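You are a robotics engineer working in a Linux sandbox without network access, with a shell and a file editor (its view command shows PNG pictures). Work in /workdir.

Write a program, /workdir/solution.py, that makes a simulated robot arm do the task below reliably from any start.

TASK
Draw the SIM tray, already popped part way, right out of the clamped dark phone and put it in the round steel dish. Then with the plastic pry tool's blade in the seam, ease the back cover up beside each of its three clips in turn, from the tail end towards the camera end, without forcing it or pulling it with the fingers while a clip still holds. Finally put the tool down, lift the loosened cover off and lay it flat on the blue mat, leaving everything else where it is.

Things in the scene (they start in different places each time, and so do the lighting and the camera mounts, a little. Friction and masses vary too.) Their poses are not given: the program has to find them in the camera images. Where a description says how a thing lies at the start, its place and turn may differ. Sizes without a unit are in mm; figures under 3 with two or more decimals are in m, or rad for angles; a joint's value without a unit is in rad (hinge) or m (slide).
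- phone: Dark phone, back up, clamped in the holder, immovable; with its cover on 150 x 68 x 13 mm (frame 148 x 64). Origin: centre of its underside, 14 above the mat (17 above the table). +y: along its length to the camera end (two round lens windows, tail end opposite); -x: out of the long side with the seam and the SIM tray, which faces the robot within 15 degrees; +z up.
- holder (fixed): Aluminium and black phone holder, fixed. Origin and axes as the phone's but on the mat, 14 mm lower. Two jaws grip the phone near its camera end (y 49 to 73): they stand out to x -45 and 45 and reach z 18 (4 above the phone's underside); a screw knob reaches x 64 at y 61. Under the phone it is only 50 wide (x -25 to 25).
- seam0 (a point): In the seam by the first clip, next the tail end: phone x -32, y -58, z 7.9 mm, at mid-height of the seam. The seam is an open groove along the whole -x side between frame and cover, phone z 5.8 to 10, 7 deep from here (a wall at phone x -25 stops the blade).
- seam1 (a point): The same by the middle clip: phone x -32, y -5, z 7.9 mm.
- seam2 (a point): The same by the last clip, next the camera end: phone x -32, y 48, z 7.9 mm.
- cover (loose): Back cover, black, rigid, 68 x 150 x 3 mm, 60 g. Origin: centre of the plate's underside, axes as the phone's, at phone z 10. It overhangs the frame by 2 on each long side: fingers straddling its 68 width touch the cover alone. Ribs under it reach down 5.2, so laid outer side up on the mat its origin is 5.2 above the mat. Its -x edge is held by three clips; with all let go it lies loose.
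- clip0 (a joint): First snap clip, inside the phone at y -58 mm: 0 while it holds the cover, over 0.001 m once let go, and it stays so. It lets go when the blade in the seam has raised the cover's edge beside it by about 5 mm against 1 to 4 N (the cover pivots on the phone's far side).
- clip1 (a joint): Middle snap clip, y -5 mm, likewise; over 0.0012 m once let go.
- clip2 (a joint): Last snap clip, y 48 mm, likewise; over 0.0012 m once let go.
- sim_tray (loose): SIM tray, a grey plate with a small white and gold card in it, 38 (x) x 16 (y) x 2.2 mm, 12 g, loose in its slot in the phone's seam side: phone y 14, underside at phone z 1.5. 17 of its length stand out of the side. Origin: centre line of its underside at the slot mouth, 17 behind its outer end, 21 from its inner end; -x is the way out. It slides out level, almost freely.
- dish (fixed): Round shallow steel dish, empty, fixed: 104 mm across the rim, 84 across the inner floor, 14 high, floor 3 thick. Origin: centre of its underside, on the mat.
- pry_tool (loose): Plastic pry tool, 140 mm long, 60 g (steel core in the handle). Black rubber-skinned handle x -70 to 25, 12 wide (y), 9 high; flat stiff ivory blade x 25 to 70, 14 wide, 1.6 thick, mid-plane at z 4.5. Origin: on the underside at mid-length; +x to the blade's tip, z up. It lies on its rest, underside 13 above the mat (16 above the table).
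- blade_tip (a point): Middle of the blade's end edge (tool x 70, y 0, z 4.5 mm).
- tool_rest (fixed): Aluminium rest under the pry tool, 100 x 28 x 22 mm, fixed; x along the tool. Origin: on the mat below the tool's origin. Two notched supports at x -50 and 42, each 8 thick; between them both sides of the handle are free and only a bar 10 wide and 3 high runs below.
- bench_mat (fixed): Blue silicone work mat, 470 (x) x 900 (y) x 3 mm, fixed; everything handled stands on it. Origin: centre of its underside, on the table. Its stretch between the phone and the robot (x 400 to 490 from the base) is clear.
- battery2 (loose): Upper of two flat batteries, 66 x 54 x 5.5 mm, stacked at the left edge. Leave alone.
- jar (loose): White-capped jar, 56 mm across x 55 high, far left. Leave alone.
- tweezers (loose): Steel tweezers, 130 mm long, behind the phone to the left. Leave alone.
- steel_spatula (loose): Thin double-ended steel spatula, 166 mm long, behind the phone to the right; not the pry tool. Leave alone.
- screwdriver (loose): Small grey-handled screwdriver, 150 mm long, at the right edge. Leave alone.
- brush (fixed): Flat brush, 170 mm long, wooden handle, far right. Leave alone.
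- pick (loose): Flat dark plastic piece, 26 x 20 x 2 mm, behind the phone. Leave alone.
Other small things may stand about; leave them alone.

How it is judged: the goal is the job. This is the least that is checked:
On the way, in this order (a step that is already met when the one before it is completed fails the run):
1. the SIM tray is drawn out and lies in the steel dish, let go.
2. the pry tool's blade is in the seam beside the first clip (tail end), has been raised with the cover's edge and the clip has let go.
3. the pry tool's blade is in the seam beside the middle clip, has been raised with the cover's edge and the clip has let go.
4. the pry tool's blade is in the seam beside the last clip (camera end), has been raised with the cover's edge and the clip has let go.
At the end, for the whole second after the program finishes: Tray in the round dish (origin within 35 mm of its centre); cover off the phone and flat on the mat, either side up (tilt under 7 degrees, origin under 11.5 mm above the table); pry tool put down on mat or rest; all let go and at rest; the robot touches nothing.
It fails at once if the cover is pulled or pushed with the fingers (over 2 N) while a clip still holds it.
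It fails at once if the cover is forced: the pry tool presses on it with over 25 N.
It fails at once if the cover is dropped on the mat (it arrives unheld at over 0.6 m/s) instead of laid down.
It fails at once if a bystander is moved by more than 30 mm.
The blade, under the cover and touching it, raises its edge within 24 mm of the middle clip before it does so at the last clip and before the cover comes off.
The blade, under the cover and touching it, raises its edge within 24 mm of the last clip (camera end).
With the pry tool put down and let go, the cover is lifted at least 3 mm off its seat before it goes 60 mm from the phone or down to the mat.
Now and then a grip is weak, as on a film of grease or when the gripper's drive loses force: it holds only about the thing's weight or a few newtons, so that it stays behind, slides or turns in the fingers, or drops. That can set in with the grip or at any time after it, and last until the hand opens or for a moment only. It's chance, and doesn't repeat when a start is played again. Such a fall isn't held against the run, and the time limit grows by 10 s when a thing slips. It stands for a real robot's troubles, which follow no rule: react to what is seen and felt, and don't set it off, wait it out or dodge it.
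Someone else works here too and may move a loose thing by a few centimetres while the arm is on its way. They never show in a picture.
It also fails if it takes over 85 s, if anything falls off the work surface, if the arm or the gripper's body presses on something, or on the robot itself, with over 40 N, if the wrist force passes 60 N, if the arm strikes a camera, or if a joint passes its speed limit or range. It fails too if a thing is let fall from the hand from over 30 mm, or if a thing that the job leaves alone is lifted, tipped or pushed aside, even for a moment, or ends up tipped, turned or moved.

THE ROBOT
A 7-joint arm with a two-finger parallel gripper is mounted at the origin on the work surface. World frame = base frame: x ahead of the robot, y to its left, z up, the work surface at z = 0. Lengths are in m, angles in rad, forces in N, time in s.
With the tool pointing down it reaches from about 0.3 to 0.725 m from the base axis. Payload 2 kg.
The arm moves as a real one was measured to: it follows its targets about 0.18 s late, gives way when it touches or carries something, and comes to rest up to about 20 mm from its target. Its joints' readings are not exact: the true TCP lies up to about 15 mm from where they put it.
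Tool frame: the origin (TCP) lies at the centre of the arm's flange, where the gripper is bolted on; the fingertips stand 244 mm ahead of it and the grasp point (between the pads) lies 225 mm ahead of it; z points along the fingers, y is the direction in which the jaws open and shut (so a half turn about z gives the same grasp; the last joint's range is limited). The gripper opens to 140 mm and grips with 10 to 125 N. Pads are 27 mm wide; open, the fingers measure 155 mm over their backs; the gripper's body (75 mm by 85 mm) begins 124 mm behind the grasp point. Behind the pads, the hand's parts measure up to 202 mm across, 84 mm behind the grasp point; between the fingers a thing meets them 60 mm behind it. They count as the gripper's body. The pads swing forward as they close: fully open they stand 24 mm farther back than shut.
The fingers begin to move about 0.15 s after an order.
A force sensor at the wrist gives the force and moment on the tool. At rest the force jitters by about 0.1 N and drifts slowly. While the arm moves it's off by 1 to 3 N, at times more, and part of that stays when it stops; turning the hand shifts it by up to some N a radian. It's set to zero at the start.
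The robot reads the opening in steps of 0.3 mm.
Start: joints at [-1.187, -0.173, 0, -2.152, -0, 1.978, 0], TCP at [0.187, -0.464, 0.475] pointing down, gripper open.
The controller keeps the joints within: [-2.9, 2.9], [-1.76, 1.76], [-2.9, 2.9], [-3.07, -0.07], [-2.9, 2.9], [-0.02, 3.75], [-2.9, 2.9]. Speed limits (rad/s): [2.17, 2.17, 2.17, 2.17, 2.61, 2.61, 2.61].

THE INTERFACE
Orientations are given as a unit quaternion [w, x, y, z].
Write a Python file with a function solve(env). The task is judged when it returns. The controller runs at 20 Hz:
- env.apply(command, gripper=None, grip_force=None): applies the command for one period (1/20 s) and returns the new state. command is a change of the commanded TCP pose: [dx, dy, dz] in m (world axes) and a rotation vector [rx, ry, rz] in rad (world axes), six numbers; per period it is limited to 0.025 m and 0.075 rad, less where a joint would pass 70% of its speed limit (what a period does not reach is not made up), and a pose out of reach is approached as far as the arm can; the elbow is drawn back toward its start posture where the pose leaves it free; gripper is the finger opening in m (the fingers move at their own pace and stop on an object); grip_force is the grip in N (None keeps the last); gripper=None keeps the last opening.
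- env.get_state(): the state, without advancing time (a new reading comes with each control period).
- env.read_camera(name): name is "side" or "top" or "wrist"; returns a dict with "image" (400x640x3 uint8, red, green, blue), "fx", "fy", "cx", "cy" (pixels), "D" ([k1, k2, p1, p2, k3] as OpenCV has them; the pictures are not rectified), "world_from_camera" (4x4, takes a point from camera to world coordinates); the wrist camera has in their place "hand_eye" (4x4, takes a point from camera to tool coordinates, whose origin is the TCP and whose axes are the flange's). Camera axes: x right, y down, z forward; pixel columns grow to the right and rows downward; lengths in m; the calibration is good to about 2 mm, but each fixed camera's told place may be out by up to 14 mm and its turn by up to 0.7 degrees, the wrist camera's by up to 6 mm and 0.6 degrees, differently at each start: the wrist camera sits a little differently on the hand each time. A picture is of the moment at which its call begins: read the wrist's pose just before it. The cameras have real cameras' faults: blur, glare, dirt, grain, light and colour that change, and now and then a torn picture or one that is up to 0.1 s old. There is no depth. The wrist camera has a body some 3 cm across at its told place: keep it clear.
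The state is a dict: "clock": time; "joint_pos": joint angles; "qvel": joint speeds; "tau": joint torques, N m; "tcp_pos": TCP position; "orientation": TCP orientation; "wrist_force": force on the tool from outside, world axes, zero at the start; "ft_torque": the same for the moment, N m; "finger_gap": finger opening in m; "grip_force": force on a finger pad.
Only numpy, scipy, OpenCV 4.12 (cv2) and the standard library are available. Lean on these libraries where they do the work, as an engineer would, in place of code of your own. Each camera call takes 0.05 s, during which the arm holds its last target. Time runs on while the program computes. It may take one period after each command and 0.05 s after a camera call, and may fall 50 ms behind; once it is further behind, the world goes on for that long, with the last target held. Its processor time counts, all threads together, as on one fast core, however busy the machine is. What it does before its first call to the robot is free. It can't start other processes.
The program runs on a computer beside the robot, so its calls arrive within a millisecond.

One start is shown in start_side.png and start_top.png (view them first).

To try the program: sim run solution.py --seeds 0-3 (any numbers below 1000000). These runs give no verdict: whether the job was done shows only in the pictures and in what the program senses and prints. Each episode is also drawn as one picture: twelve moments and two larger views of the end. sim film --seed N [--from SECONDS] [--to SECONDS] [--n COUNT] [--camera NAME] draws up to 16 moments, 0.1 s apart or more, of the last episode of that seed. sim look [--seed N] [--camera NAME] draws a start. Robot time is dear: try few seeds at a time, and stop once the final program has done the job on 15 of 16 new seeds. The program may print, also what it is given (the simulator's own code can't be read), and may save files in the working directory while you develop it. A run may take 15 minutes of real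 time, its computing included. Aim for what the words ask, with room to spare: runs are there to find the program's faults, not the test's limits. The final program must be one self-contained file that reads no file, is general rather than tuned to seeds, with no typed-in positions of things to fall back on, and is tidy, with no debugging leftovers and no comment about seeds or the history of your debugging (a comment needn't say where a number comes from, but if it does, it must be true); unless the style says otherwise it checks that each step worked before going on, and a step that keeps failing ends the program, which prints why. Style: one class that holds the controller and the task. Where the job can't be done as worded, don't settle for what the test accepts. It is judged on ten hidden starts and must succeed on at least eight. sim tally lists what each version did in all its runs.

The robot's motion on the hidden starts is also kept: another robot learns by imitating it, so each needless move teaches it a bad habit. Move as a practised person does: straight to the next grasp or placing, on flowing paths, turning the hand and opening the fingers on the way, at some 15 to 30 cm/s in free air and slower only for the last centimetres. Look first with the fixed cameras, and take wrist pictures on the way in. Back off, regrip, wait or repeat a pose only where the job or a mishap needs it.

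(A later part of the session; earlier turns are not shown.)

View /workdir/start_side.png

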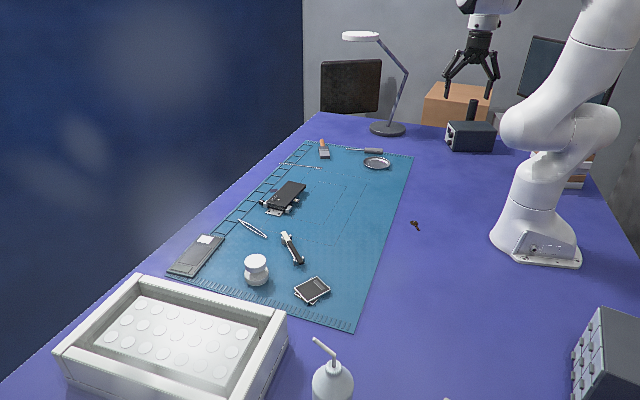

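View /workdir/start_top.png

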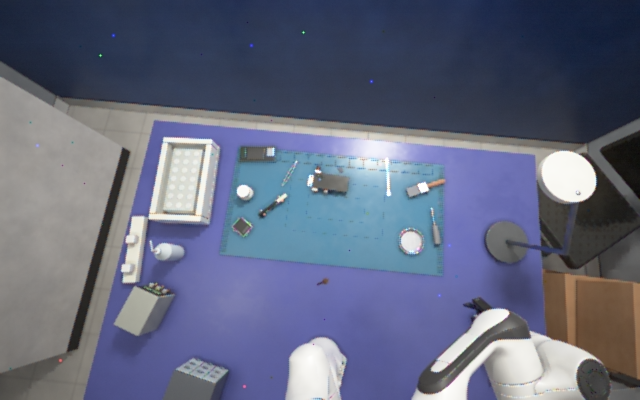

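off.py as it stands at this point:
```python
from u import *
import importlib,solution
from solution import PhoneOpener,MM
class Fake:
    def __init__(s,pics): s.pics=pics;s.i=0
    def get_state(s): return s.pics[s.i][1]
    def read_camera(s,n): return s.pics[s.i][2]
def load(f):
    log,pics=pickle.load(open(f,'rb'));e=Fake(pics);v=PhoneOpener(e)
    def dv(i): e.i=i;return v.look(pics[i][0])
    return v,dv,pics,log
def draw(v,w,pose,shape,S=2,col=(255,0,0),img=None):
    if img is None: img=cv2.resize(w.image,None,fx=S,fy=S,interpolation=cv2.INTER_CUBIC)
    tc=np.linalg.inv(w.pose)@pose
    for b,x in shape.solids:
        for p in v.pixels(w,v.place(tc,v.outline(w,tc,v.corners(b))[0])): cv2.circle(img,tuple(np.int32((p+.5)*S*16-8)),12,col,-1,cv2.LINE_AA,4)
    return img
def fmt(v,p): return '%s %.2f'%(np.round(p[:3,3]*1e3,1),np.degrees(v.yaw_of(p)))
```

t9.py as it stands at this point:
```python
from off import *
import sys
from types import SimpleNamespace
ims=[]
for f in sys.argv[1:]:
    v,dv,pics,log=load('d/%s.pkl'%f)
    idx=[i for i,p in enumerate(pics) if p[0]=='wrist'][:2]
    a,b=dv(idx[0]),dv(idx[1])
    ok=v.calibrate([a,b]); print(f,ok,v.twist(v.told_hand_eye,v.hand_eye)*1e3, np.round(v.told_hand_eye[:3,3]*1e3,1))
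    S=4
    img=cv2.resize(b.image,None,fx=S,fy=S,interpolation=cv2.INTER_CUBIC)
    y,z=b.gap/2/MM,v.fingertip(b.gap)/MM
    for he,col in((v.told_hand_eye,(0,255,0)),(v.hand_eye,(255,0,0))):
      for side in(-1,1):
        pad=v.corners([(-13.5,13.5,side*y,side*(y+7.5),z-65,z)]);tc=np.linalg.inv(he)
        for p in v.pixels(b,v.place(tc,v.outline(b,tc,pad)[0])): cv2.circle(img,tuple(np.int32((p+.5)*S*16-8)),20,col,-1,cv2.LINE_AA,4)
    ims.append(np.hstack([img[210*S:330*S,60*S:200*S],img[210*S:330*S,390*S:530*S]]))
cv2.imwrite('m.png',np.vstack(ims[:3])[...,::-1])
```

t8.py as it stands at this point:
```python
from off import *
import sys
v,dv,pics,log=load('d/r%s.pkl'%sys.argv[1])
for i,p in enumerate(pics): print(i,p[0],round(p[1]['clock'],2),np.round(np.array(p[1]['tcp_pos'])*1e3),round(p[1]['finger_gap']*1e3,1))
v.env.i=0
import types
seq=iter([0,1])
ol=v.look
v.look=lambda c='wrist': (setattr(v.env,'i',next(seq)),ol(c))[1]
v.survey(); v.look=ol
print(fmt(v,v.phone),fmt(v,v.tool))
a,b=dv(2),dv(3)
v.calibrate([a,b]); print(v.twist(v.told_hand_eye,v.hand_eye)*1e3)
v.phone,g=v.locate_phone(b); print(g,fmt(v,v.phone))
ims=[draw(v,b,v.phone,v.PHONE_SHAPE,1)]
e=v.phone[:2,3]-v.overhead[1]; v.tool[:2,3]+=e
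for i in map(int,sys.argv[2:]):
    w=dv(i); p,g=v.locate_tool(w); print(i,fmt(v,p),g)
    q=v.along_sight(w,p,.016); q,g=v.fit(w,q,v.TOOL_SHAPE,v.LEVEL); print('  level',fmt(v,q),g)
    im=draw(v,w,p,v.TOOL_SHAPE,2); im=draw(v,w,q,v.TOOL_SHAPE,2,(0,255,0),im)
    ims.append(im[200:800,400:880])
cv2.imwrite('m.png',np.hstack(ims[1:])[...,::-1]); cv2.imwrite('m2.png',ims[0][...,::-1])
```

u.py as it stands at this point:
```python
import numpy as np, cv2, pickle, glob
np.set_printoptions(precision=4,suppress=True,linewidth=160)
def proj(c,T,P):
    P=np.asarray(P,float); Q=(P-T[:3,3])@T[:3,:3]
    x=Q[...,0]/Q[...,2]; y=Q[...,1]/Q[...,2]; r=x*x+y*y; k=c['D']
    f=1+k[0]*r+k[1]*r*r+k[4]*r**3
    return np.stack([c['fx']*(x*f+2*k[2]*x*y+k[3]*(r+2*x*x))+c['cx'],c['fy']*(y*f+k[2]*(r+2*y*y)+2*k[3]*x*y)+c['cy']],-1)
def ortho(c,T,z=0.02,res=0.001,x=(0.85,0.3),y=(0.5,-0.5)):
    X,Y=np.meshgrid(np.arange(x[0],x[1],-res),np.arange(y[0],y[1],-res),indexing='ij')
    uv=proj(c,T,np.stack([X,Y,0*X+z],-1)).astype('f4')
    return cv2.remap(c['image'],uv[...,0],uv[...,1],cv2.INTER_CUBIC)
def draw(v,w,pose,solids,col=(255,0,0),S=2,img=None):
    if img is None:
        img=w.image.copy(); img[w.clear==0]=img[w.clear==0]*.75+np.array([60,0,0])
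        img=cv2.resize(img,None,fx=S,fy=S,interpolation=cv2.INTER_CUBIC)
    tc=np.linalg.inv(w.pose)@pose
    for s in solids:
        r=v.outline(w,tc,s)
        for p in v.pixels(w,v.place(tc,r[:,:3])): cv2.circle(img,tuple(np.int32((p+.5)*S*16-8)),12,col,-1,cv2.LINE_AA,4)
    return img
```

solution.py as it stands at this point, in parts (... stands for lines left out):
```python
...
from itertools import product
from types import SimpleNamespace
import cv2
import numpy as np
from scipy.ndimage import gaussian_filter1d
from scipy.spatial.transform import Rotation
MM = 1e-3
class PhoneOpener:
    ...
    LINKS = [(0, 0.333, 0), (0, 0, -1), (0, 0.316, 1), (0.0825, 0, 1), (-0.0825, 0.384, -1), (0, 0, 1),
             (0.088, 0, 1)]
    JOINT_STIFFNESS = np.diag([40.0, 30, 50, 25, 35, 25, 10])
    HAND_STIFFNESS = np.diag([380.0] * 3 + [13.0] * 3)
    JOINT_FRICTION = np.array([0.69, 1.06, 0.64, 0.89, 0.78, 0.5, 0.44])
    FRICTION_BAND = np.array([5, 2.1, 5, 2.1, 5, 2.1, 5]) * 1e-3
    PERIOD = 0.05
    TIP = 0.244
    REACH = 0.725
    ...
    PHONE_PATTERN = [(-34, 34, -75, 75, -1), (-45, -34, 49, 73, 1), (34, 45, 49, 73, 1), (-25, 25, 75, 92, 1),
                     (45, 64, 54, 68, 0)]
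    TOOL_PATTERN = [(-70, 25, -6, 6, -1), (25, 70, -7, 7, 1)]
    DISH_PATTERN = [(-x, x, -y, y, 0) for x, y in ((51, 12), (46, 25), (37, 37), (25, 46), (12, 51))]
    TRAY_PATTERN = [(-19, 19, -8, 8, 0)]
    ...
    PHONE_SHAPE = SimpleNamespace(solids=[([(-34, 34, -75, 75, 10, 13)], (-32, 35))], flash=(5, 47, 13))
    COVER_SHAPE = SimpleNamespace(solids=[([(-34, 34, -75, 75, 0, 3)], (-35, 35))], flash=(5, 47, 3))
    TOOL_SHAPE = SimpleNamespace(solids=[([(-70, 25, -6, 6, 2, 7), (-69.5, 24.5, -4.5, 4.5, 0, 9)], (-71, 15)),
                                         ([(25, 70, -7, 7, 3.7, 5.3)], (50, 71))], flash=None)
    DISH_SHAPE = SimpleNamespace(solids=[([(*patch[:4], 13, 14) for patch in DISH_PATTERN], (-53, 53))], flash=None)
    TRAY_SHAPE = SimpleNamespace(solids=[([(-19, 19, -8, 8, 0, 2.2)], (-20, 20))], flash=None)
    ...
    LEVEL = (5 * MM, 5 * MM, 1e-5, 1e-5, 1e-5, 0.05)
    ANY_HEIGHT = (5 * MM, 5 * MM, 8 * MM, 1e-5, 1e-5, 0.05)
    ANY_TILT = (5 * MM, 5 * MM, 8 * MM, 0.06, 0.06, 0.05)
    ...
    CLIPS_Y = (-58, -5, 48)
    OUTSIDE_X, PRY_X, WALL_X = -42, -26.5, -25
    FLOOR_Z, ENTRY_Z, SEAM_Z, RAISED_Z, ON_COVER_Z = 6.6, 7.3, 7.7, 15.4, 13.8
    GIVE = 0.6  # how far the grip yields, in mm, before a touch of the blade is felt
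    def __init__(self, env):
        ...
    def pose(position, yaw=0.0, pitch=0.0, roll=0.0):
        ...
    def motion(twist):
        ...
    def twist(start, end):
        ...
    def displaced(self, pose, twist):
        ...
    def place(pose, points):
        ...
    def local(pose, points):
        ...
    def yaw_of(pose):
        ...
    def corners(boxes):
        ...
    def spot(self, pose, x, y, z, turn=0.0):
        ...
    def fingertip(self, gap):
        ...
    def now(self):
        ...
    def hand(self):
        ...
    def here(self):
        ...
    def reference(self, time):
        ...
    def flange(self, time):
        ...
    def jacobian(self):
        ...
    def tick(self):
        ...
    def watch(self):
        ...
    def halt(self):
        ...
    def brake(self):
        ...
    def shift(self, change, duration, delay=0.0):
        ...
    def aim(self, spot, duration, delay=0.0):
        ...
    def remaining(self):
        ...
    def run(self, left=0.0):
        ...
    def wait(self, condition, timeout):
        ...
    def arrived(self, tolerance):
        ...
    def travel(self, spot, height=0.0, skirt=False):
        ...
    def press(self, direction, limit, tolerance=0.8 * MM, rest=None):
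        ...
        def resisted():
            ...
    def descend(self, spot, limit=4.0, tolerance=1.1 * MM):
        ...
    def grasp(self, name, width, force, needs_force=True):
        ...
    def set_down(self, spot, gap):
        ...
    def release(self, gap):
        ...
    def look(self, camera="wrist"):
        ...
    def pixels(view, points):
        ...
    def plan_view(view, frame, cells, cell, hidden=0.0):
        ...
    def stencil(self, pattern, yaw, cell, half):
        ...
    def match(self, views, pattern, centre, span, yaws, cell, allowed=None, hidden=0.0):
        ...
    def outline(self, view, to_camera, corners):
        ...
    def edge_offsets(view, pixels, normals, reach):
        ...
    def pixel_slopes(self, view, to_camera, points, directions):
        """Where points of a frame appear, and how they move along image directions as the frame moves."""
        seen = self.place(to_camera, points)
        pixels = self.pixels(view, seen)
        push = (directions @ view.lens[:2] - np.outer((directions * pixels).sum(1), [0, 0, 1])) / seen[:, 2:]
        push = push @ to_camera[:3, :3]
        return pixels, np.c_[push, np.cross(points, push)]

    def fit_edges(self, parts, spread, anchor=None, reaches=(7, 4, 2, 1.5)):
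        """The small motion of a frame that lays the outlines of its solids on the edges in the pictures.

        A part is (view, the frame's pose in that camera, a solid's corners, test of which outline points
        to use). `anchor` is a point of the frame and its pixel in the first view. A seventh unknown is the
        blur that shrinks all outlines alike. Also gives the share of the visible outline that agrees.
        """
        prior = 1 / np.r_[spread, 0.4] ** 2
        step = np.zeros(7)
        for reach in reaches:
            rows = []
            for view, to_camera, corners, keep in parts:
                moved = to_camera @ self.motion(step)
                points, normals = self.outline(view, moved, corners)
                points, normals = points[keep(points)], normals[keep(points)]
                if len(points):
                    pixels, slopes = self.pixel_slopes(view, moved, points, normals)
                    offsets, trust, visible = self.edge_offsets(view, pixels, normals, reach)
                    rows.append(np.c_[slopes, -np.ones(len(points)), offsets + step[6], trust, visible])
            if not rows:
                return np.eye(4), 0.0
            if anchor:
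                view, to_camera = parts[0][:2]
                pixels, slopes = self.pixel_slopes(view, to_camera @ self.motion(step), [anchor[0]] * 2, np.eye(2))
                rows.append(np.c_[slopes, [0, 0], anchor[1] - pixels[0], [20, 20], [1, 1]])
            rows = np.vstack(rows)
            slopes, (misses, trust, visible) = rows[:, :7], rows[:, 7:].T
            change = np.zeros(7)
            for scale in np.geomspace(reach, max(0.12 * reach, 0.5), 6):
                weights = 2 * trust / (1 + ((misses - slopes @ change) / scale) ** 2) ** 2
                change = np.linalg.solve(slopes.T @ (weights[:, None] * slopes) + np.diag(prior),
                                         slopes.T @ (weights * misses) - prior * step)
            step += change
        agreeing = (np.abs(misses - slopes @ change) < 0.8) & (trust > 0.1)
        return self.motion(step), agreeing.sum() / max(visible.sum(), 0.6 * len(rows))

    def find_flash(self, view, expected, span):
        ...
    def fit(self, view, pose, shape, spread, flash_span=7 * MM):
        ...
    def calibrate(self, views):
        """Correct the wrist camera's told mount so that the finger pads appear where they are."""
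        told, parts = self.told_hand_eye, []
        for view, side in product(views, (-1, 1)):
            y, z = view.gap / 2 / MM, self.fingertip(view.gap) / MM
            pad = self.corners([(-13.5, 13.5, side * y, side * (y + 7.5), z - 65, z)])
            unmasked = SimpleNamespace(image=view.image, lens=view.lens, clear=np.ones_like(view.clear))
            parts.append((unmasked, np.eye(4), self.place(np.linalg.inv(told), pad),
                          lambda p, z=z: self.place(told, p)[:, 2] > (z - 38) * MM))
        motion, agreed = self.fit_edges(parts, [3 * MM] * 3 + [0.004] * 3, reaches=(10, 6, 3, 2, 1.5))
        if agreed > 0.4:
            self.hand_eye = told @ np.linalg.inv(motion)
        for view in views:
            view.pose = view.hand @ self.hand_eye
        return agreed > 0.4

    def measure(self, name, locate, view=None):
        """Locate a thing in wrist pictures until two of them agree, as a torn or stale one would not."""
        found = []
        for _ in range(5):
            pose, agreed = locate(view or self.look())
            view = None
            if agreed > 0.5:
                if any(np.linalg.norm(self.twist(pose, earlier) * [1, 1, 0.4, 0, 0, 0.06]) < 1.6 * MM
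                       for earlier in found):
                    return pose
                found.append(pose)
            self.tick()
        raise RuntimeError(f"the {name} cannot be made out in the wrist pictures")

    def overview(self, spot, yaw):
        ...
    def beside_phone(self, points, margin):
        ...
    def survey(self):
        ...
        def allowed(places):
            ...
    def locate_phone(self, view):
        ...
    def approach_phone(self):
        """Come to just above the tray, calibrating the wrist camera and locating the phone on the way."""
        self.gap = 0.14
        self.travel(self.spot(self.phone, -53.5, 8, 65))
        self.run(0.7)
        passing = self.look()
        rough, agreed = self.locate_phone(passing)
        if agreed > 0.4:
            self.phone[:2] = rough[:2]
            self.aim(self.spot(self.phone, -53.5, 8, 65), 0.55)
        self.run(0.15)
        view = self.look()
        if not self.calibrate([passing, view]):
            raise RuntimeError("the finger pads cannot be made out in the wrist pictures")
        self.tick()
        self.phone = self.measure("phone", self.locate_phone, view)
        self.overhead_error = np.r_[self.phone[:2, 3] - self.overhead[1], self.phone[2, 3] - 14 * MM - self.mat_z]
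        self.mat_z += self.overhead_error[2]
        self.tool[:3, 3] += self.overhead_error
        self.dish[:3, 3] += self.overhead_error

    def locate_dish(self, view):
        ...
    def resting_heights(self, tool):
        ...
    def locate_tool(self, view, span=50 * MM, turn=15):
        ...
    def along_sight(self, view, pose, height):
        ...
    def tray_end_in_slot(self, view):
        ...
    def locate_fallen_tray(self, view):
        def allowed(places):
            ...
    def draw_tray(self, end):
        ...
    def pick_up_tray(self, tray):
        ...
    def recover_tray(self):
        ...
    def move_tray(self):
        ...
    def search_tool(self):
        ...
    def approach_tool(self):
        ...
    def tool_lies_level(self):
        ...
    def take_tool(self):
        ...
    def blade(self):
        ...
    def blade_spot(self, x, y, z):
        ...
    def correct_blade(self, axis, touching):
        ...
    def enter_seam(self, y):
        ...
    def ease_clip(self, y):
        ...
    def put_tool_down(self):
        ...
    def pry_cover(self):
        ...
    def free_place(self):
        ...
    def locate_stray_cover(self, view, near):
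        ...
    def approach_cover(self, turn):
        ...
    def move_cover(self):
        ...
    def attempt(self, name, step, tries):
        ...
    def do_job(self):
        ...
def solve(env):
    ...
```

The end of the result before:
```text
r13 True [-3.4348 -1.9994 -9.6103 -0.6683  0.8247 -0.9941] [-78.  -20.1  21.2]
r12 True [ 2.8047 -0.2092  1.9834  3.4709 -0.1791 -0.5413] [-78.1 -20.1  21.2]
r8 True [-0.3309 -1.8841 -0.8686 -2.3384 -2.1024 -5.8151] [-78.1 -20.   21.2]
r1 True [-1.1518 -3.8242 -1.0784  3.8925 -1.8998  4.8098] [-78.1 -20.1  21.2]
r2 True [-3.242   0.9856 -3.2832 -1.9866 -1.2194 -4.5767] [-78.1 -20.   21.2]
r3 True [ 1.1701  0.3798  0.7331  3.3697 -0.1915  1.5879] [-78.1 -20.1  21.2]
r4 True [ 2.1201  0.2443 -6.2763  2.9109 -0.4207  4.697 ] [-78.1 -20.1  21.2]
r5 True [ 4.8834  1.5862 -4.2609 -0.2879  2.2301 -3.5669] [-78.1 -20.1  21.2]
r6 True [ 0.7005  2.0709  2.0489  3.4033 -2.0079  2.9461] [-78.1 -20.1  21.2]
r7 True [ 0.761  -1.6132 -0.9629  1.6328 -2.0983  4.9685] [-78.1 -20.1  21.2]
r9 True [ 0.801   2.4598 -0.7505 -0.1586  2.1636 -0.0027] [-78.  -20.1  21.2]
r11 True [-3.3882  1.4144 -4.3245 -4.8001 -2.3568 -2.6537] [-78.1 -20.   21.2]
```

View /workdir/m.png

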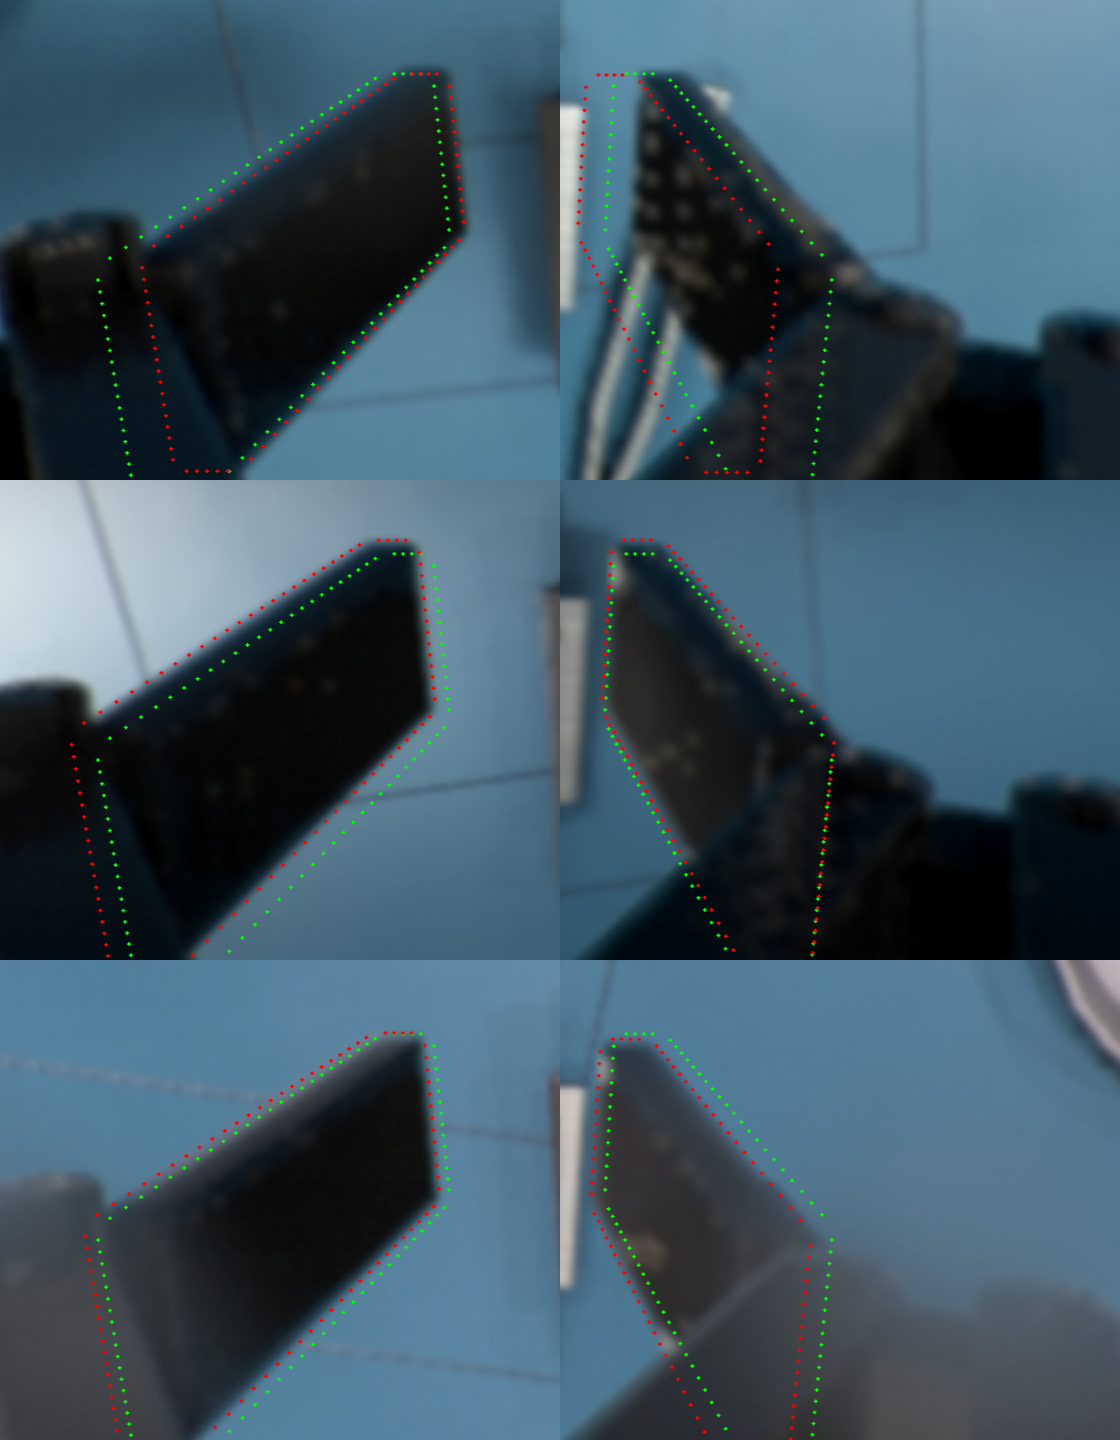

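```bash
cd /workdir && cat > t10.py <<'E'
from off import *
import sys,time
from types import SimpleNamespace
from itertools import product
for f in sys.argv[1:]:
    v,dv,pics,log=load('d/%s.pkl'%f)
    idx=[i for i,p in enumerate(pics) if p[0]=='wrist'][:2]
    views=dv(idx[0]),dv(idx[1])
    told=v.told_hand_eye
    out=[]
    for dx,dy in [(0,0),(4,0),(-4,0),(0,4),(0,-4)]:
        st=v.pose([dx*MM,dy*MM,0]);parts=[]
        for view, side in product(views, (-1, 1)):
            y, z = view.gap / 2 / MM, v.fingertip(view.gap) / MM
            pad = v.corners([(-13.5, 13.5, side * y, side * (y + 7.5), z - 65, z)])
            unmasked = SimpleNamespace(image=view.image, lens=view.lens, clear=np.ones_like(view.clear))
            parts.append((unmasked, st, v.place(np.linalg.inv(told), pad),lambda p, z=z: v.place(told, p)[:, 2] > (z - 38) * MM))
        t=time.process_time()
        m,g=v.fit_edges(parts, [3 * MM] * 3 + [0.004] * 3, reaches=(10, 6, 3, 2, 1.5))
        t=time.process_time()-t
        he=told@np.linalg.inv(st@m)
        out.append('%s %.2f'%(np.round(v.twist(told,he)[:3]*1e3,1),g))
    print(f,*out,'%.0fms'%(t*1e3),sep=' | ')
E
python3 t10.py r13 r12 r8 r1 r2 r3 r4 r5 r6 r7 r9 r11 r0
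```

```text
r13 | [-3.4 -2.  -9.6] 0.67 | [0.7 3.1 0.6] 0.94 | [-3.4 -2.3 -9.6] 0.67 | [-3.6 -2.  -9.5] 0.66 | [0.9 2.9 0.5] 0.94 | 18ms
r12 | [ 2.8 -0.2  2. ] 0.97 | [ -2.8   3.1 -10.1] 0.67 | [ 2.8 -0.4  2. ] 0.97 | [2.  0.1 2. ] 0.59 | [ 3.  -0.2  1.9] 0.97 | 19ms
r8 | [-0.3 -1.9 -0.9] 0.97 | [-0.4 -1.6 -0.9] 0.96 | [-0.3 -2.1 -0.8] 0.97 | [-0.5 -1.8 -0.8] 0.95 | [-0.1 -1.9 -0.9] 0.98 | 30ms
r1 | [-1.2 -3.8 -1.1] 0.97 | [-1.2 -3.5 -1.1] 0.97 | [-1.1 -4.1 -1. ] 0.97 | [-1.3 -3.8 -1. ] 0.97 | [-1.  -3.8 -1.2] 0.97 | 27ms
r2 | [-3.2  1.  -3.3] 0.99 | [-3.3  1.2 -3.3] 0.99 | [-3.2  0.8 -3.3] 0.99 | [-3.4  1.  -3.2] 0.99 | [-3.1  1.  -3.4] 0.99 | 29ms
r3 | [1.2 0.4 0.7] 0.99 | [1.2 0.6 0.7] 0.99 | [1.2 0.1 0.8] 0.97 | [1.  0.4 0.8] 0.99 | [1.3 0.4 0.7] 0.99 | 34ms
r4 | [ 2.1  0.2 -6.3] 0.84 | [ 2.1  0.5 -6.3] 0.84 | [ 2.1 -0.  -6.2] 0.83 | [ 1.9  0.2 -6.1] 0.83 | [ 2.3  0.3 -6.4] 0.84 | 22ms
r5 | [ 4.9  1.6 -4.3] 1.00 | [ 4.9  1.8 -4.3] 1.00 | [ 4.9  1.4 -4.2] 1.00 | [ 4.7  1.6 -4.2] 1.00 | [ 5.1  1.6 -4.3] 1.00 | 20ms
r6 | [0.7 2.1 2. ] 0.95 | [0.7 2.3 2. ] 0.94 | [0.7 1.8 2.1] 0.93 | [0.5 2.1 2.1] 0.95 | [0.9 2.1 2. ] 0.93 | 18ms
r7 | [ 0.8 -1.6 -1. ] 0.95 | [ 0.7 -1.4 -1. ] 0.95 | [ 0.8 -1.9 -0.9] 0.95 | [ 0.6 -1.6 -0.9] 0.95 | [ 0.9 -1.6 -1. ] 0.95 | 18ms
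r9 | [ 0.8  2.5 -0.8] 0.98 | [ 0.8  2.7 -0.8] 0.98 | [ 0.8  2.2 -0.7] 0.98 | [ 0.6  2.5 -0.7] 0.98 | [ 1.   2.5 -0.8] 0.98 | 31ms
r11 | [-3.4  1.4 -4.3] 0.98 | [-3.4  1.7 -4.4] 0.98 | [-3.4  1.2 -4.3] 0.98 | [-3.6  1.4 -4.2] 0.98 | [-3.2  1.4 -4.4] 0.98 | 31ms
r0 | [-2.   1.9 -0.1] 0.98 | [-2.1  2.2 -0.1] 0.98 | [-2.1  1.6 -0.1] 0.98 | [-2.2  1.9 -0. ] 0.97 | [-1.9  1.9 -0.2] 0.98 | 28ms
```

```bash
cd /workdir && python3 - <<'E'
s=open('solution.py').read()
s=s.replace('''    def fit_edges(self, parts, spread, anchor=None, reaches=(7, 4, 2, 1.5)):''','''    def fit_edges(self, parts, spread, anchor=None, reaches=(7, 4, 2, 1.5), start=(0, 0)):''')
s=s.replace('''        step = np.zeros(7)
        for reach in reaches:''','''        step = np.r_[start, np.zeros(5)]
        for reach in reaches:''')
old=s[s.index("        motion, agreed = self.fit_edges(parts, [3 * MM] * 3 + [0.004]"):s.index("    def measure(")]
new='''        fits = []
        for start in 4 * MM * np.array([(0, 0), (1, 0), (-1, 0), (0, 1), (0, -1), (1, -1), (-1, 1), (1, 1), (-1, -1)]):
            motion, agreed = self.fit_edges(parts, [3 * MM] * 3 + [0.004] * 3, None, (10, 6, 3, 2, 1.5), start)
            if agreed > 0.45 and np.abs(motion[:3, 3]).max() < 8.5 * MM:
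                fits.append((agreed, motion))
                if agreed > 0.8:
                    break
        if not fits:
            raise RuntimeError("the finger pads cannot be made out in the wrist pictures")
        self.hand_eye = told @ np.linalg.inv(max(fits, key=lambda fit: fit[0])[1])
        for view in views:
            view.pose = view.hand @ self.hand_eye

'''
s=s.replace(old,new)
s=s.replace('''        if not self.calibrate([passing, view]):
            raise RuntimeError("the finger pads cannot be made out in the wrist pictures")
''','''        self.calibrate([passing, view])
''')
open('solution.py','w').write(s)
E
python3 t9.py r13 r12 r4 r5; python3 t8.py 13 6 7 8 | tail -9; python3 tr.py 12; cat tr.py
```

View /workdir/m.png

```bash
cd /workdir && sim film --seed 12 --from 7 --to 19 --n 16 --camera wrist
```

```text
r13 None [ 0.7613  2.8871  0.6228 -2.492   1.3969 -1.5422] [-78.  -20.1  21.2]
r12 None [ 2.8047 -0.2092  1.9834  3.4709 -0.1791 -0.5413] [-78.1 -20.1  21.2]
r4 None [ 2.1201  0.2443 -6.2763  2.9109 -0.4207  4.697 ] [-78.1 -20.1  21.2]
r5 None [ 4.8834  1.5862 -4.2609 -0.2879  2.2301 -3.5669] [-78.1 -20.1  21.2]
[670.  36.  17.] -6.00 [530. 192.  16.] 0.00
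[ 0.7613  2.8871  0.6228 -2.492   1.3969 -1.5422]
1.0 [651.5  15.9  17. ] -6.40
6 [514.3 176.6  16. ] -6.38 0.8088235294117647
  level [514.1 176.7  16. ] -6.37 0.8088235294117647
7 [514.8 176.9  16. ] -6.01 0.9117647058823529
  level [514.7 177.   16. ] -5.93 0.9264705882352942
8 [514.7 177.   16. ] -6.02 0.9264705882352942
  level [514.7 177.   16. ] -5.98 0.9264705882352942
from u import *
from scipy.spatial.transform import Rotation as R
import sys
rows=[]
for f in sys.argv[1:]:
    log,pics=pickle.load(open('d/r%s.pkl'%f,'rb'));t=np.array([l[0]['clock'] for l in log])
    p=np.array([l[0]['tcp_pos']+R.from_quat(l[0]['orientation'],scalar_first=True).apply([0,0,.244]) for l in log]);sp=np.linalg.norm(np.gradient(p,t,axis=0),axis=1)
    im=np.full((420,1900,3),255,np.uint8);X=t*1880/max(t[-1],40)
    for k in range(int(t[-1])+1):x=int(k*1880/max(t[-1],40));cv2.line(im,(x,0),(x,420),(230,)*3);cv2.putText(im,str(k),(x,415),0,.35,0)
    for k in range(5):cv2.line(im,(0,400-k*100),(1900,400-k*100),(210,)*3)
    for y,c in [(sp*1000,(0,0,255)),(p[:,2]*4000,(255,0,0)),(np.array([l[0]['finger_gap'] for l in log])*2000,(0,160,0)),(np.array([np.linalg.norm(l[0]['wrist_force']) for l in log])*10,(0,0,0))]:cv2.polylines(im,[np.int32(np.c_[X,400-y])],False,c,1,cv2.LINE_AA)
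    rows.append(im)
cv2.imwrite('m.png',np.vstack(rows))
```

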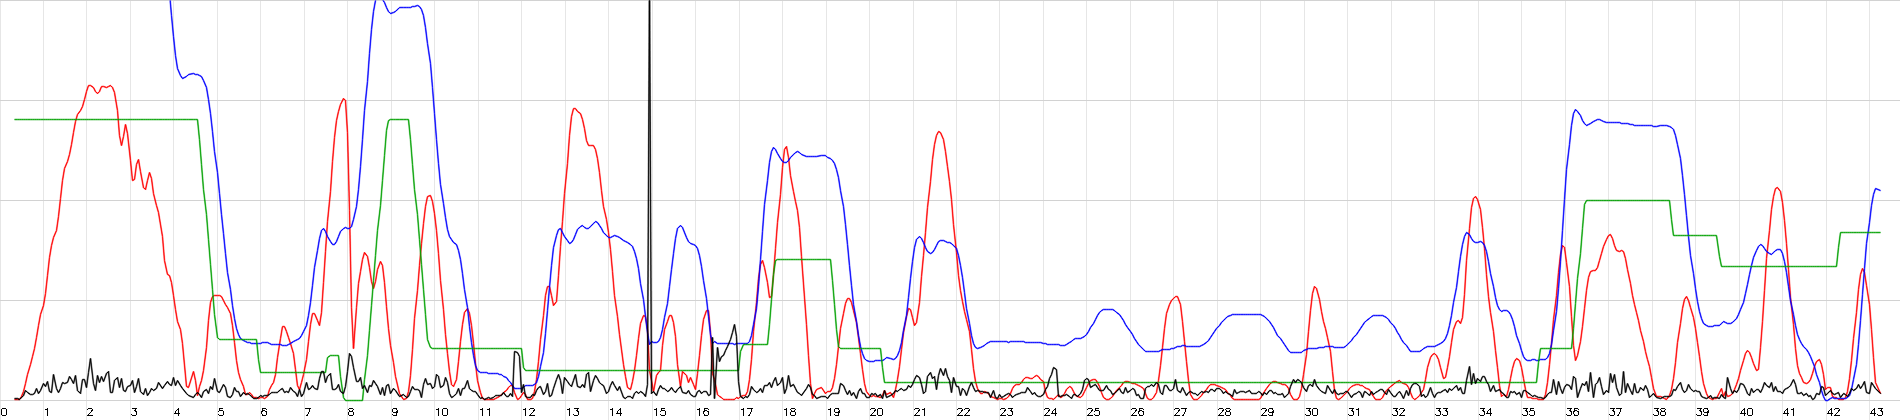

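```text
picture: /workdir/pics/part_3_12.png
```

View /workdir/pics/part_3_12.png

```bash
cd /workdir && cat t7.py; python3 - <<'E'
from u import *
log,pics=pickle.load(open('d/r12.pkl','rb'))
for l in log:
    if 14.5<l[0]['clock']<15.0 or 16.1<l[0]['clock']<16.6: print(round(l[0]['clock'],2),np.array(l[0]['tcp_pos'])*1e3,np.array(l[0]['wrist_force']),np.array(l[0]['ft_torque']))
for i,p in enumerate(pics): print(i,p[0],round(p[1]['clock'],2),np.round(np.array(p[1]['tcp_pos'])*1e3),round(p[1]['finger_gap']*1e3,1))
E
```

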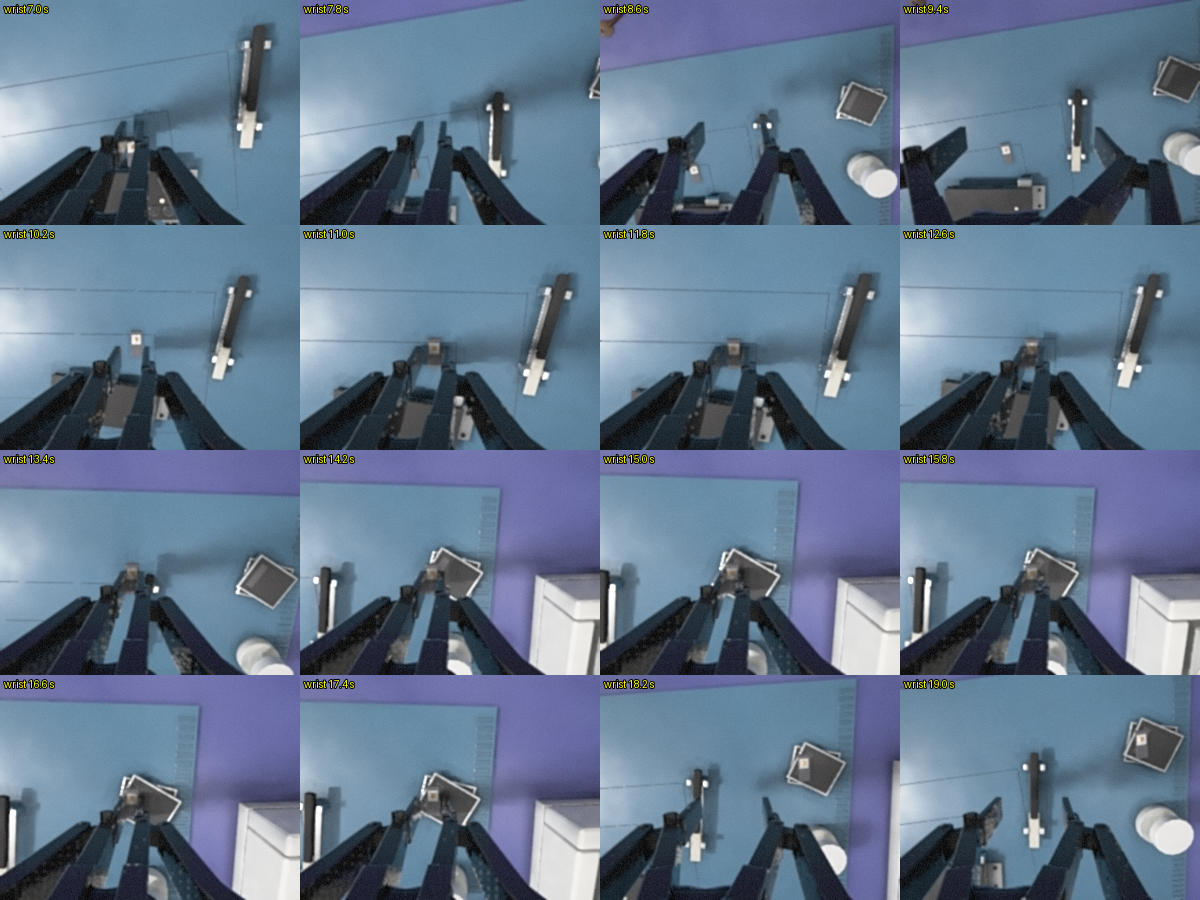

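```text
from off import *
import sys
ims=[]
for f in sys.argv[1:]:
    v,dv,pics,log=load('d/r%s.pkl'%f);rc=v.env.read_camera;v.env.read_camera=lambda n:pics[n!='top'][2];v.survey();v.env.read_camera=rc
    v.calibrate([dv(2),dv(3)]);ph=v.locate_phone(dv(3))[0];d=v.dish[:3,3]+np.r_[ph[:2,3]-v.phone[:2,3],0]
    i=[i for i,p in enumerate(pics) if p[0]=='wrist' and p[1]['finger_gap']<.02][0];w=dv(i)
    v.dish[:3,3]=d;p,s=v.locate_dish(w);print(d,p[:3,3],s)
    im=w.image.copy();a=np.linspace(0,6.28,40)
    for c,col in [(d,(255,255,0)),(p[:3,3],(255,0,0))]:
        for u in v.pixels(w,v.place(np.linalg.inv(w.pose),np.c_[c[0]+.052*np.cos(a),c[1]+.052*np.sin(a),0*a+.017])):cv2.circle(im,tuple(np.int32(u)),1,col,-1)
    ims.append(im)
cv2.imwrite('m.png',np.hstack(ims)[...,::-1])
14.54 [461.3915 368.9229 282.2768] [-0.0224  0.1182  0.0737] [-0.0863 -0.0624  0.0076]
14.59 [461.3409 368.6555 281.1959] [0.0411 0.0318 0.6303] [-0.0924 -0.0417 -0.0005]
14.64 [461.2541 368.4137 279.4087] [-0.1059  0.4941  0.6701] [-0.0936 -0.0549 -0.0016]
14.69 [461.118  368.2785 276.7517] [-0.316   0.5704  0.204 ] [-0.0862 -0.0652  0.0046]
14.74 [460.9035 368.2772 273.2431] [0.3067 0.4667 0.5905] [-0.0861 -0.054   0.0002]
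14.79 [460.6432 368.3907 269.1246] [-0.4554  0.4423  0.2425] [-0.0981 -0.0488  0.0094]
14.84 [460.4467 368.5961 264.8302] [-0.1686 -0.0854  0.3055] [-0.0907 -0.0382  0.0048]
14.89 [460.4171 368.8229 260.8042] [-1.5371  0.0757  0.1618] [-0.0958 -0.0144  0.0065]
14.94 [460.6597 369.0105 257.8461] [-9.6194 -8.0632 40.2524] [-2.5829  2.9199  0.1155]
14.99 [461.2384 369.1887 258.7474] [ 0.1874 -0.0424  0.5696] [ 0.0588 -0.1245 -0.0139]
16.14 [460.0529 368.5206 277.4273] [-0.0915 -0.3762  0.533 ] [-0.0806 -0.0243 -0.0001]
16.19 [460.037  368.584  273.7491] [-0.1372 -0.1394  0.8618] [-0.0549 -0.0409 -0.0003]
16.24 [460.1034 368.6021 269.3718] [-0.2711  0.4171  0.6878] [-0.055  -0.0558  0.0002]
16.29 [460.1947 368.5636 264.7587] [-0.3212 -0.3473  0.0622] [-0.072  -0.0396 -0.0013]
16.34 [460.2543 368.4903 260.4341] [0.4387 0.2493 0.1973] [-0.0927 -0.0418  0.0083]
16.39 [460.5012 368.5813 258.0245] [1.4933 0.9952 5.9794] [ 0.011  -0.2143 -0.0159]
16.44 [460.9913 368.9275 258.6166] [-0.0239  0.0002  0.1085] [-0.0738 -0.073   0.005 ]
16.49 [461.0708 368.9993 258.122 ] [-0.089   0.1216  5.2093] [-0.1171 -0.1706  0.0069]
16.54 [461.0867 368.9433 258.1138] [0.023  0.9244 3.699 ] [ 0.1505 -0.1216  0.0108]
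16.59 [461.0358 368.8936 258.0652] [0.0238 0.5801 4.2634] [ 0.1033 -0.1265  0.004 ]
0 top 0.0 [ 187. -463.  473.] 140.1
1 side 0.05 [ 187. -463.  473.] 140.1
2 wrist 3.64 [557.  60. 381.] 140.1
3 wrist 4.19 [569.  55. 324.] 140.1
4 wrist 4.34 [569.  52. 325.] 140.1
5 wrist 9.09 [476. 149. 341.] 140.1
6 wrist 9.19 [477. 149. 342.] 140.1
7 wrist 14.24 [459. 363. 285.] 14.5
8 wrist 15.69 [461. 369. 287.] 14.5
9 wrist 18.44 [501. 225. 305.] 70.0
10 wrist 18.79 [506. 211. 305.] 70.0
11 wrist 18.89 [507. 211. 305.] 70.0
12 wrist 20.39 [508. 212. 255.] 8.9
13 wrist 38.09 [621.  41. 312.] 99.9
14 wrist 38.19 [621.  41. 313.] 99.9
15 wrist 43.14 [508.  69. 297.] 84.0
16 wrist 43.24 [508.  69. 296.] 84.0
```

```bash
cd /workdir && cat > t11.py <<'E'
from off import *
import sys,glob
fs=sorted(glob.glob('d/r*.pkl'),key=lambda f:int(f[3:-4]))
ims=[]
for f in fs:
    v,dv,pics,log=load(f);rc=v.env.read_camera;v.env.read_camera=lambda n:pics[n!='top'][2];v.survey()
    c=pics[0][2];im=ortho(c,np.array(c['world_from_camera']),.012,.002,(.8,.3),(.48,-.48)).copy()
    for p,col in((v.phone,(255,0,0)),(v.tool,(0,255,0)),(v.dish,(255,255,0))):cv2.circle(im,(int((.48-p[1,3])/.002),int((.8-p[0,3])/.002)),2,col,-1)
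    cv2.putText(im,f,(0,12),0,.5,(255,255,255));ims.append(im)
while len(ims)%3:ims.append(ims[0]*0)
cv2.imwrite('m.png',np.vstack([np.hstack(ims[i:i+3]) for i in range(0,len(ims),3)])[...,::-1])
E
python3 t11.py; python3 -c "
import pickle;d=pickle.load(open('d/f_10.pkl','rb'));print(type(d),len(d),[type(x) for x in d]); print(d.keys() if hasattr(d,'keys') else d[1][0][0])"; sim look --help
```

View /workdir/m.png

```text
<class 'dict'> 4 [<class 'str'>, <class 'str'>, <class 'str'>, <class 'str'>]
dict_keys(['s', 'w', 'top', 'side'])
usage: sim look [-h] [--seed SEED] [--camera CAMERA]

options:
  -h, --help       show this help message and exit
  --seed SEED
  --camera CAMERA
Traceback (most recent call last):
  File "/workdir/t11.py", line 6, in <module>
    v,dv,pics,log=load(f);rc=v.env.read_camera;v.env.read_camera=lambda n:pics[n!='top'][2];v.survey()
                                                                                            ~~~~~~~~^^
  File "/workdir/solution.py", line 594, in survey
    views = [self.look("top"), self.look("side")]
                               ~~~~~~~~~^^^^^^^^
  File "/workdir/solution.py", line 331, in look
    view.pose = np.asarray(shot["world_from_camera"])
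                           ~~~~^^^^^^^^^^^^^^^^^^^^^
KeyError: 'world_from_camera'
```

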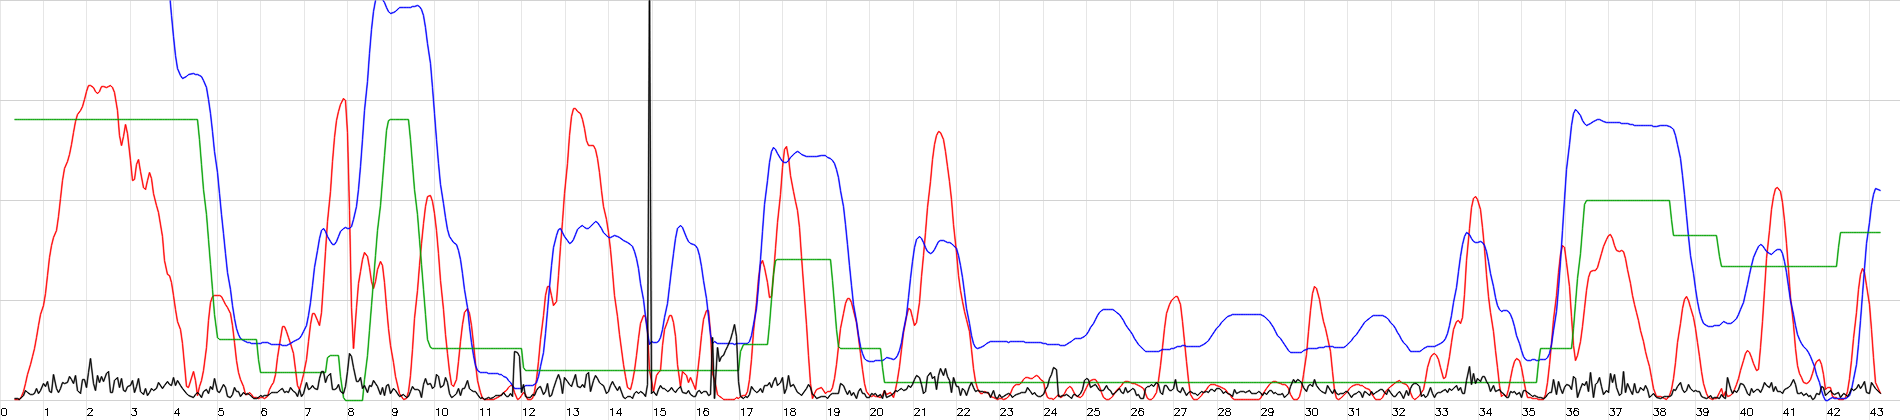

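```bash
cd /workdir && time sim look --seed 100 --camera top; sim look --seed 100 --camera side; ls -la pics | tail -25; python3 - <<'E'
from u import *
for i in range(6):
    d=pickle.load(open('d/f_%d.pkl'%i,'rb'))
    for n in('top','side'):
        c=d[n];print(n,c['fx'],c['cx'],c['D'],np.array(c['world_from_camera'])[:3].ravel())
E
```

```text
picture: /workdir/pics/look_16.png
picture: /workdir/pics/look_17.png
-rw-r--r-- 1 agent agent 1159189 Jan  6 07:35 film_6_3.png
-rw-r--r-- 1 agent agent 1150444 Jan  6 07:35 film_7_4.png
-rw-r--r-- 1 agent agent 1146195 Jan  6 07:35 film_8_5.png
-rw-r--r-- 1 agent agent 1156196 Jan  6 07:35 film_9_6.png
-rw-r--r-- 1 agent agent  299930 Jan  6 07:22 look_1.png
-rw-r--r-- 1 agent agent  262735 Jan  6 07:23 look_10.png
-rw-r--r-- 1 agent agent  450888 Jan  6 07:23 look_11.png
-rw-r--r-- 1 agent agent  309726 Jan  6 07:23 look_12.png
-rw-r--r-- 1 agent agent  272735 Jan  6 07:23 look_13.png
-rw-r--r-- 1 agent agent  313164 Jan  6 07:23 look_14.png
-rw-r--r-- 1 agent agent  375659 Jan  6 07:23 look_15.png
-rw-r--r-- 1 agent agent  361223 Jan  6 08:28 look_16.png
-rw-r--r-- 1 agent agent  507300 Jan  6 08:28 look_17.png
-rw-r--r-- 1 agent agent  249512 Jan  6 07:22 look_2.png
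-rw-r--r-- 1 agent agent  356628 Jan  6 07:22 look_3.png
-rw-r--r-- 1 agent agent  364123 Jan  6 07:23 look_4.png
-rw-r--r-- 1 agent agent  297065 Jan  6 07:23 look_5.png
-rw-r--r-- 1 agent agent  257069 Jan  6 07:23 look_6.png
-rw-r--r-- 1 agent agent  254155 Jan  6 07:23 look_7.png
-rw-r--r-- 1 agent agent  390077 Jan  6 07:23 look_8.png
-rw-r--r-- 1 agent agent  256700 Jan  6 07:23 look_9.png
-rw-r--r-- 1 agent agent  941487 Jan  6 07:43 part_0_0.png
-rw-r--r-- 1 agent agent  966348 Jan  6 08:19 part_1_7.png
-rw-r--r-- 1 agent agent 1415154 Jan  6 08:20 part_2_7.png
-rw-r--r-- 1 agent agent 1465299 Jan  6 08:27 part_3_12.png

real	0m4.638s
user	0m0.046s
sys	0m0.007s
Traceback (most recent call last):
  File "<stdin>", line 5, in <module>
TypeError: list indices must be integers or slices, not str
```

```bash
cd /workdir && cat t6.py | head -30; python3 - <<'E'
from u import *
print(cv2.imread('pics/look_16.png').shape)
for i in range(6):
    d=pickle.load(open('d/f_%d.pkl'%i,'rb'))
    for n in('top','side'):
        c=d[n][0];print(n,len(d[n]),c['fx'],c['cx'],c['D'],np.array(c['world_from_camera'])[:3].ravel())
E
```

```text
from off import *
import time
ims=[];Z=[]
for f in [1,2,3,4,6,8,9,11,12]:
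    d=pickle.load(open('d/f_%d.pkl'%f,'rb'));v,dv,pics,log=load('d/h%d.pkl'%f)
    rc=v.env.read_camera;v.env.read_camera=lambda n:d[n][0];t=time.time();v.survey();t=time.time()-t;v.env.read_camera=rc
    ws=[dv(1),dv(2)];t1=time.time();ok=v.calibrate(ws);t1=time.time()-t1;print(f,'%.2f %.3f'%(t,t1),ok,np.round((v.place(v.hand_eye@np.linalg.inv(v.told_hand_eye),[0,0,.244])-[0,0,.244])*1e3,1));z=[]
    for i in range(1,7):
        w=dv(i);t=time.time();p,a=(v.locate_phone if i<4 else v.locate_tool)(w);t=time.time()-t
        fr=v.fit(w,p,v.PHONE_SHAPE if i<4 else v.TOOL_SHAPE,v.ANY_HEIGHT);z.append(fr[0][2,3]*1e3)
        print('   ',fmt(v,p),'%.2f  %.3fs'%(a,t),'free %.1f %.2f'%(z[-1],fr[1]), v.tray_end_in_slot(w) if i==3 and not v.__setattr__('phone',p) else '')
    Z.append(z);v.tool=p
    pl=v.free_place();top=d['top'][0];o=ortho(top,top['world_from_camera'],res=.0025).copy()
    P=v.place(pl,np.array([[-34,-75,0],[34,-75,0],[34,75,0],[-34,75,0]])*1e-3)[:,:2]-(v.phone[:2,3]-v.overhead[1])
    cv2.polylines(o,[np.int32(np.c_[(.5-P[:,1])/.0025,(.85-P[:,0])/.0025])],True,(255,0,0));ims.append(o)
print(np.mean(Z,0),np.std(Z,0))
cv2.imwrite('m.png',np.vstack([np.hstack(ims[i:i+3]) for i in range(0,9,3)])[...,::-1])
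(400, 640, 3)
top 2 289.35 334.2444444444444 [0. 0. 0. 0. 0.] [-0.0307 -0.9768  0.212   0.3522 -0.9995  0.0306 -0.0037 -0.0145 -0.0029 -0.212  -0.9773  1.1681]
side 1 366.73 320.78 [-0.0328  0.0366 -0.0002  0.     -0.0126] [-0.9415 -0.1784  0.2858  0.2616 -0.3362  0.4447 -0.8302  0.9444  0.021  -0.8777 -0.4787  0.5894]
top 2 289.35 334.2444444444444 [0. 0. 0. 0. 0.] [-0.0396 -0.9748  0.2194  0.3239 -0.9991  0.0416  0.0047 -0.0012 -0.0138 -0.219  -0.9756  1.1834]
side 1 366.73 320.78 [-0.0328  0.0366 -0.0002  0.     -0.0126] [-0.9503 -0.1361  0.28    0.261  -0.3109  0.462  -0.8306  0.9582 -0.0164 -0.8764 -0.4814  0.6059]
top 2 289.35 334.2444444444444 [0. 0. 0. 0. 0.] [-0.105  -0.9702  0.2183  0.3422 -0.9945  0.1024 -0.0234  0.0114  0.0004 -0.2195 -0.9756  1.1993]
side 1 366.73 320.78 [-0.0328  0.0366 -0.0002  0.     -0.0126] [-0.9422 -0.1631  0.2925  0.2603 -0.3349  0.4611 -0.8217  0.9662 -0.0009 -0.8722 -0.4891  0.6295]
top 2 289.35 334.2444444444444 [0. 0. 0. 0. 0.] [ 0.0233 -0.9823  0.1859  0.3553 -0.9997 -0.0226  0.0058 -0.0041 -0.0015 -0.186  -0.9825  1.1963]
side 1 366.73 320.78 [-0.0328  0.0366 -0.0002  0.     -0.0126] [-0.9458 -0.1525  0.2867  0.241  -0.3246  0.4177 -0.8486  0.9759  0.0096 -0.8957 -0.4445  0.5939]
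top 2 289.35 334.2444444444444 [0. 0. 0. 0. 0.] [ 0.0813 -0.9717  0.2217  0.3281 -0.9967 -0.0793  0.0177 -0.0147  0.0004 -0.2224 -0.9749  1.181 ]
side 1 366.73 320.78 [-0.0328  0.0366 -0.0002  0.     -0.0126] [-0.9547 -0.1553  0.2538  0.2759 -0.2974  0.4721 -0.8299  0.9272  0.0091 -0.8678 -0.4969  0.6204]
top 2 289.35 334.2444444444444 [0. 0. 0. 0. 0.] [-0.1101 -0.9717  0.2092  0.3398 -0.9939  0.1083 -0.0201  0.0074 -0.0031 -0.2101 -0.9777  1.1721]
side 1 366.73 320.78 [-0.0328  0.0366 -0.0002  0.     -0.0126] [-0.9466 -0.1284  0.2959  0.2389 -0.3214  0.4529 -0.8316  0.9549 -0.0272 -0.8822 -0.47    0.6143]
```

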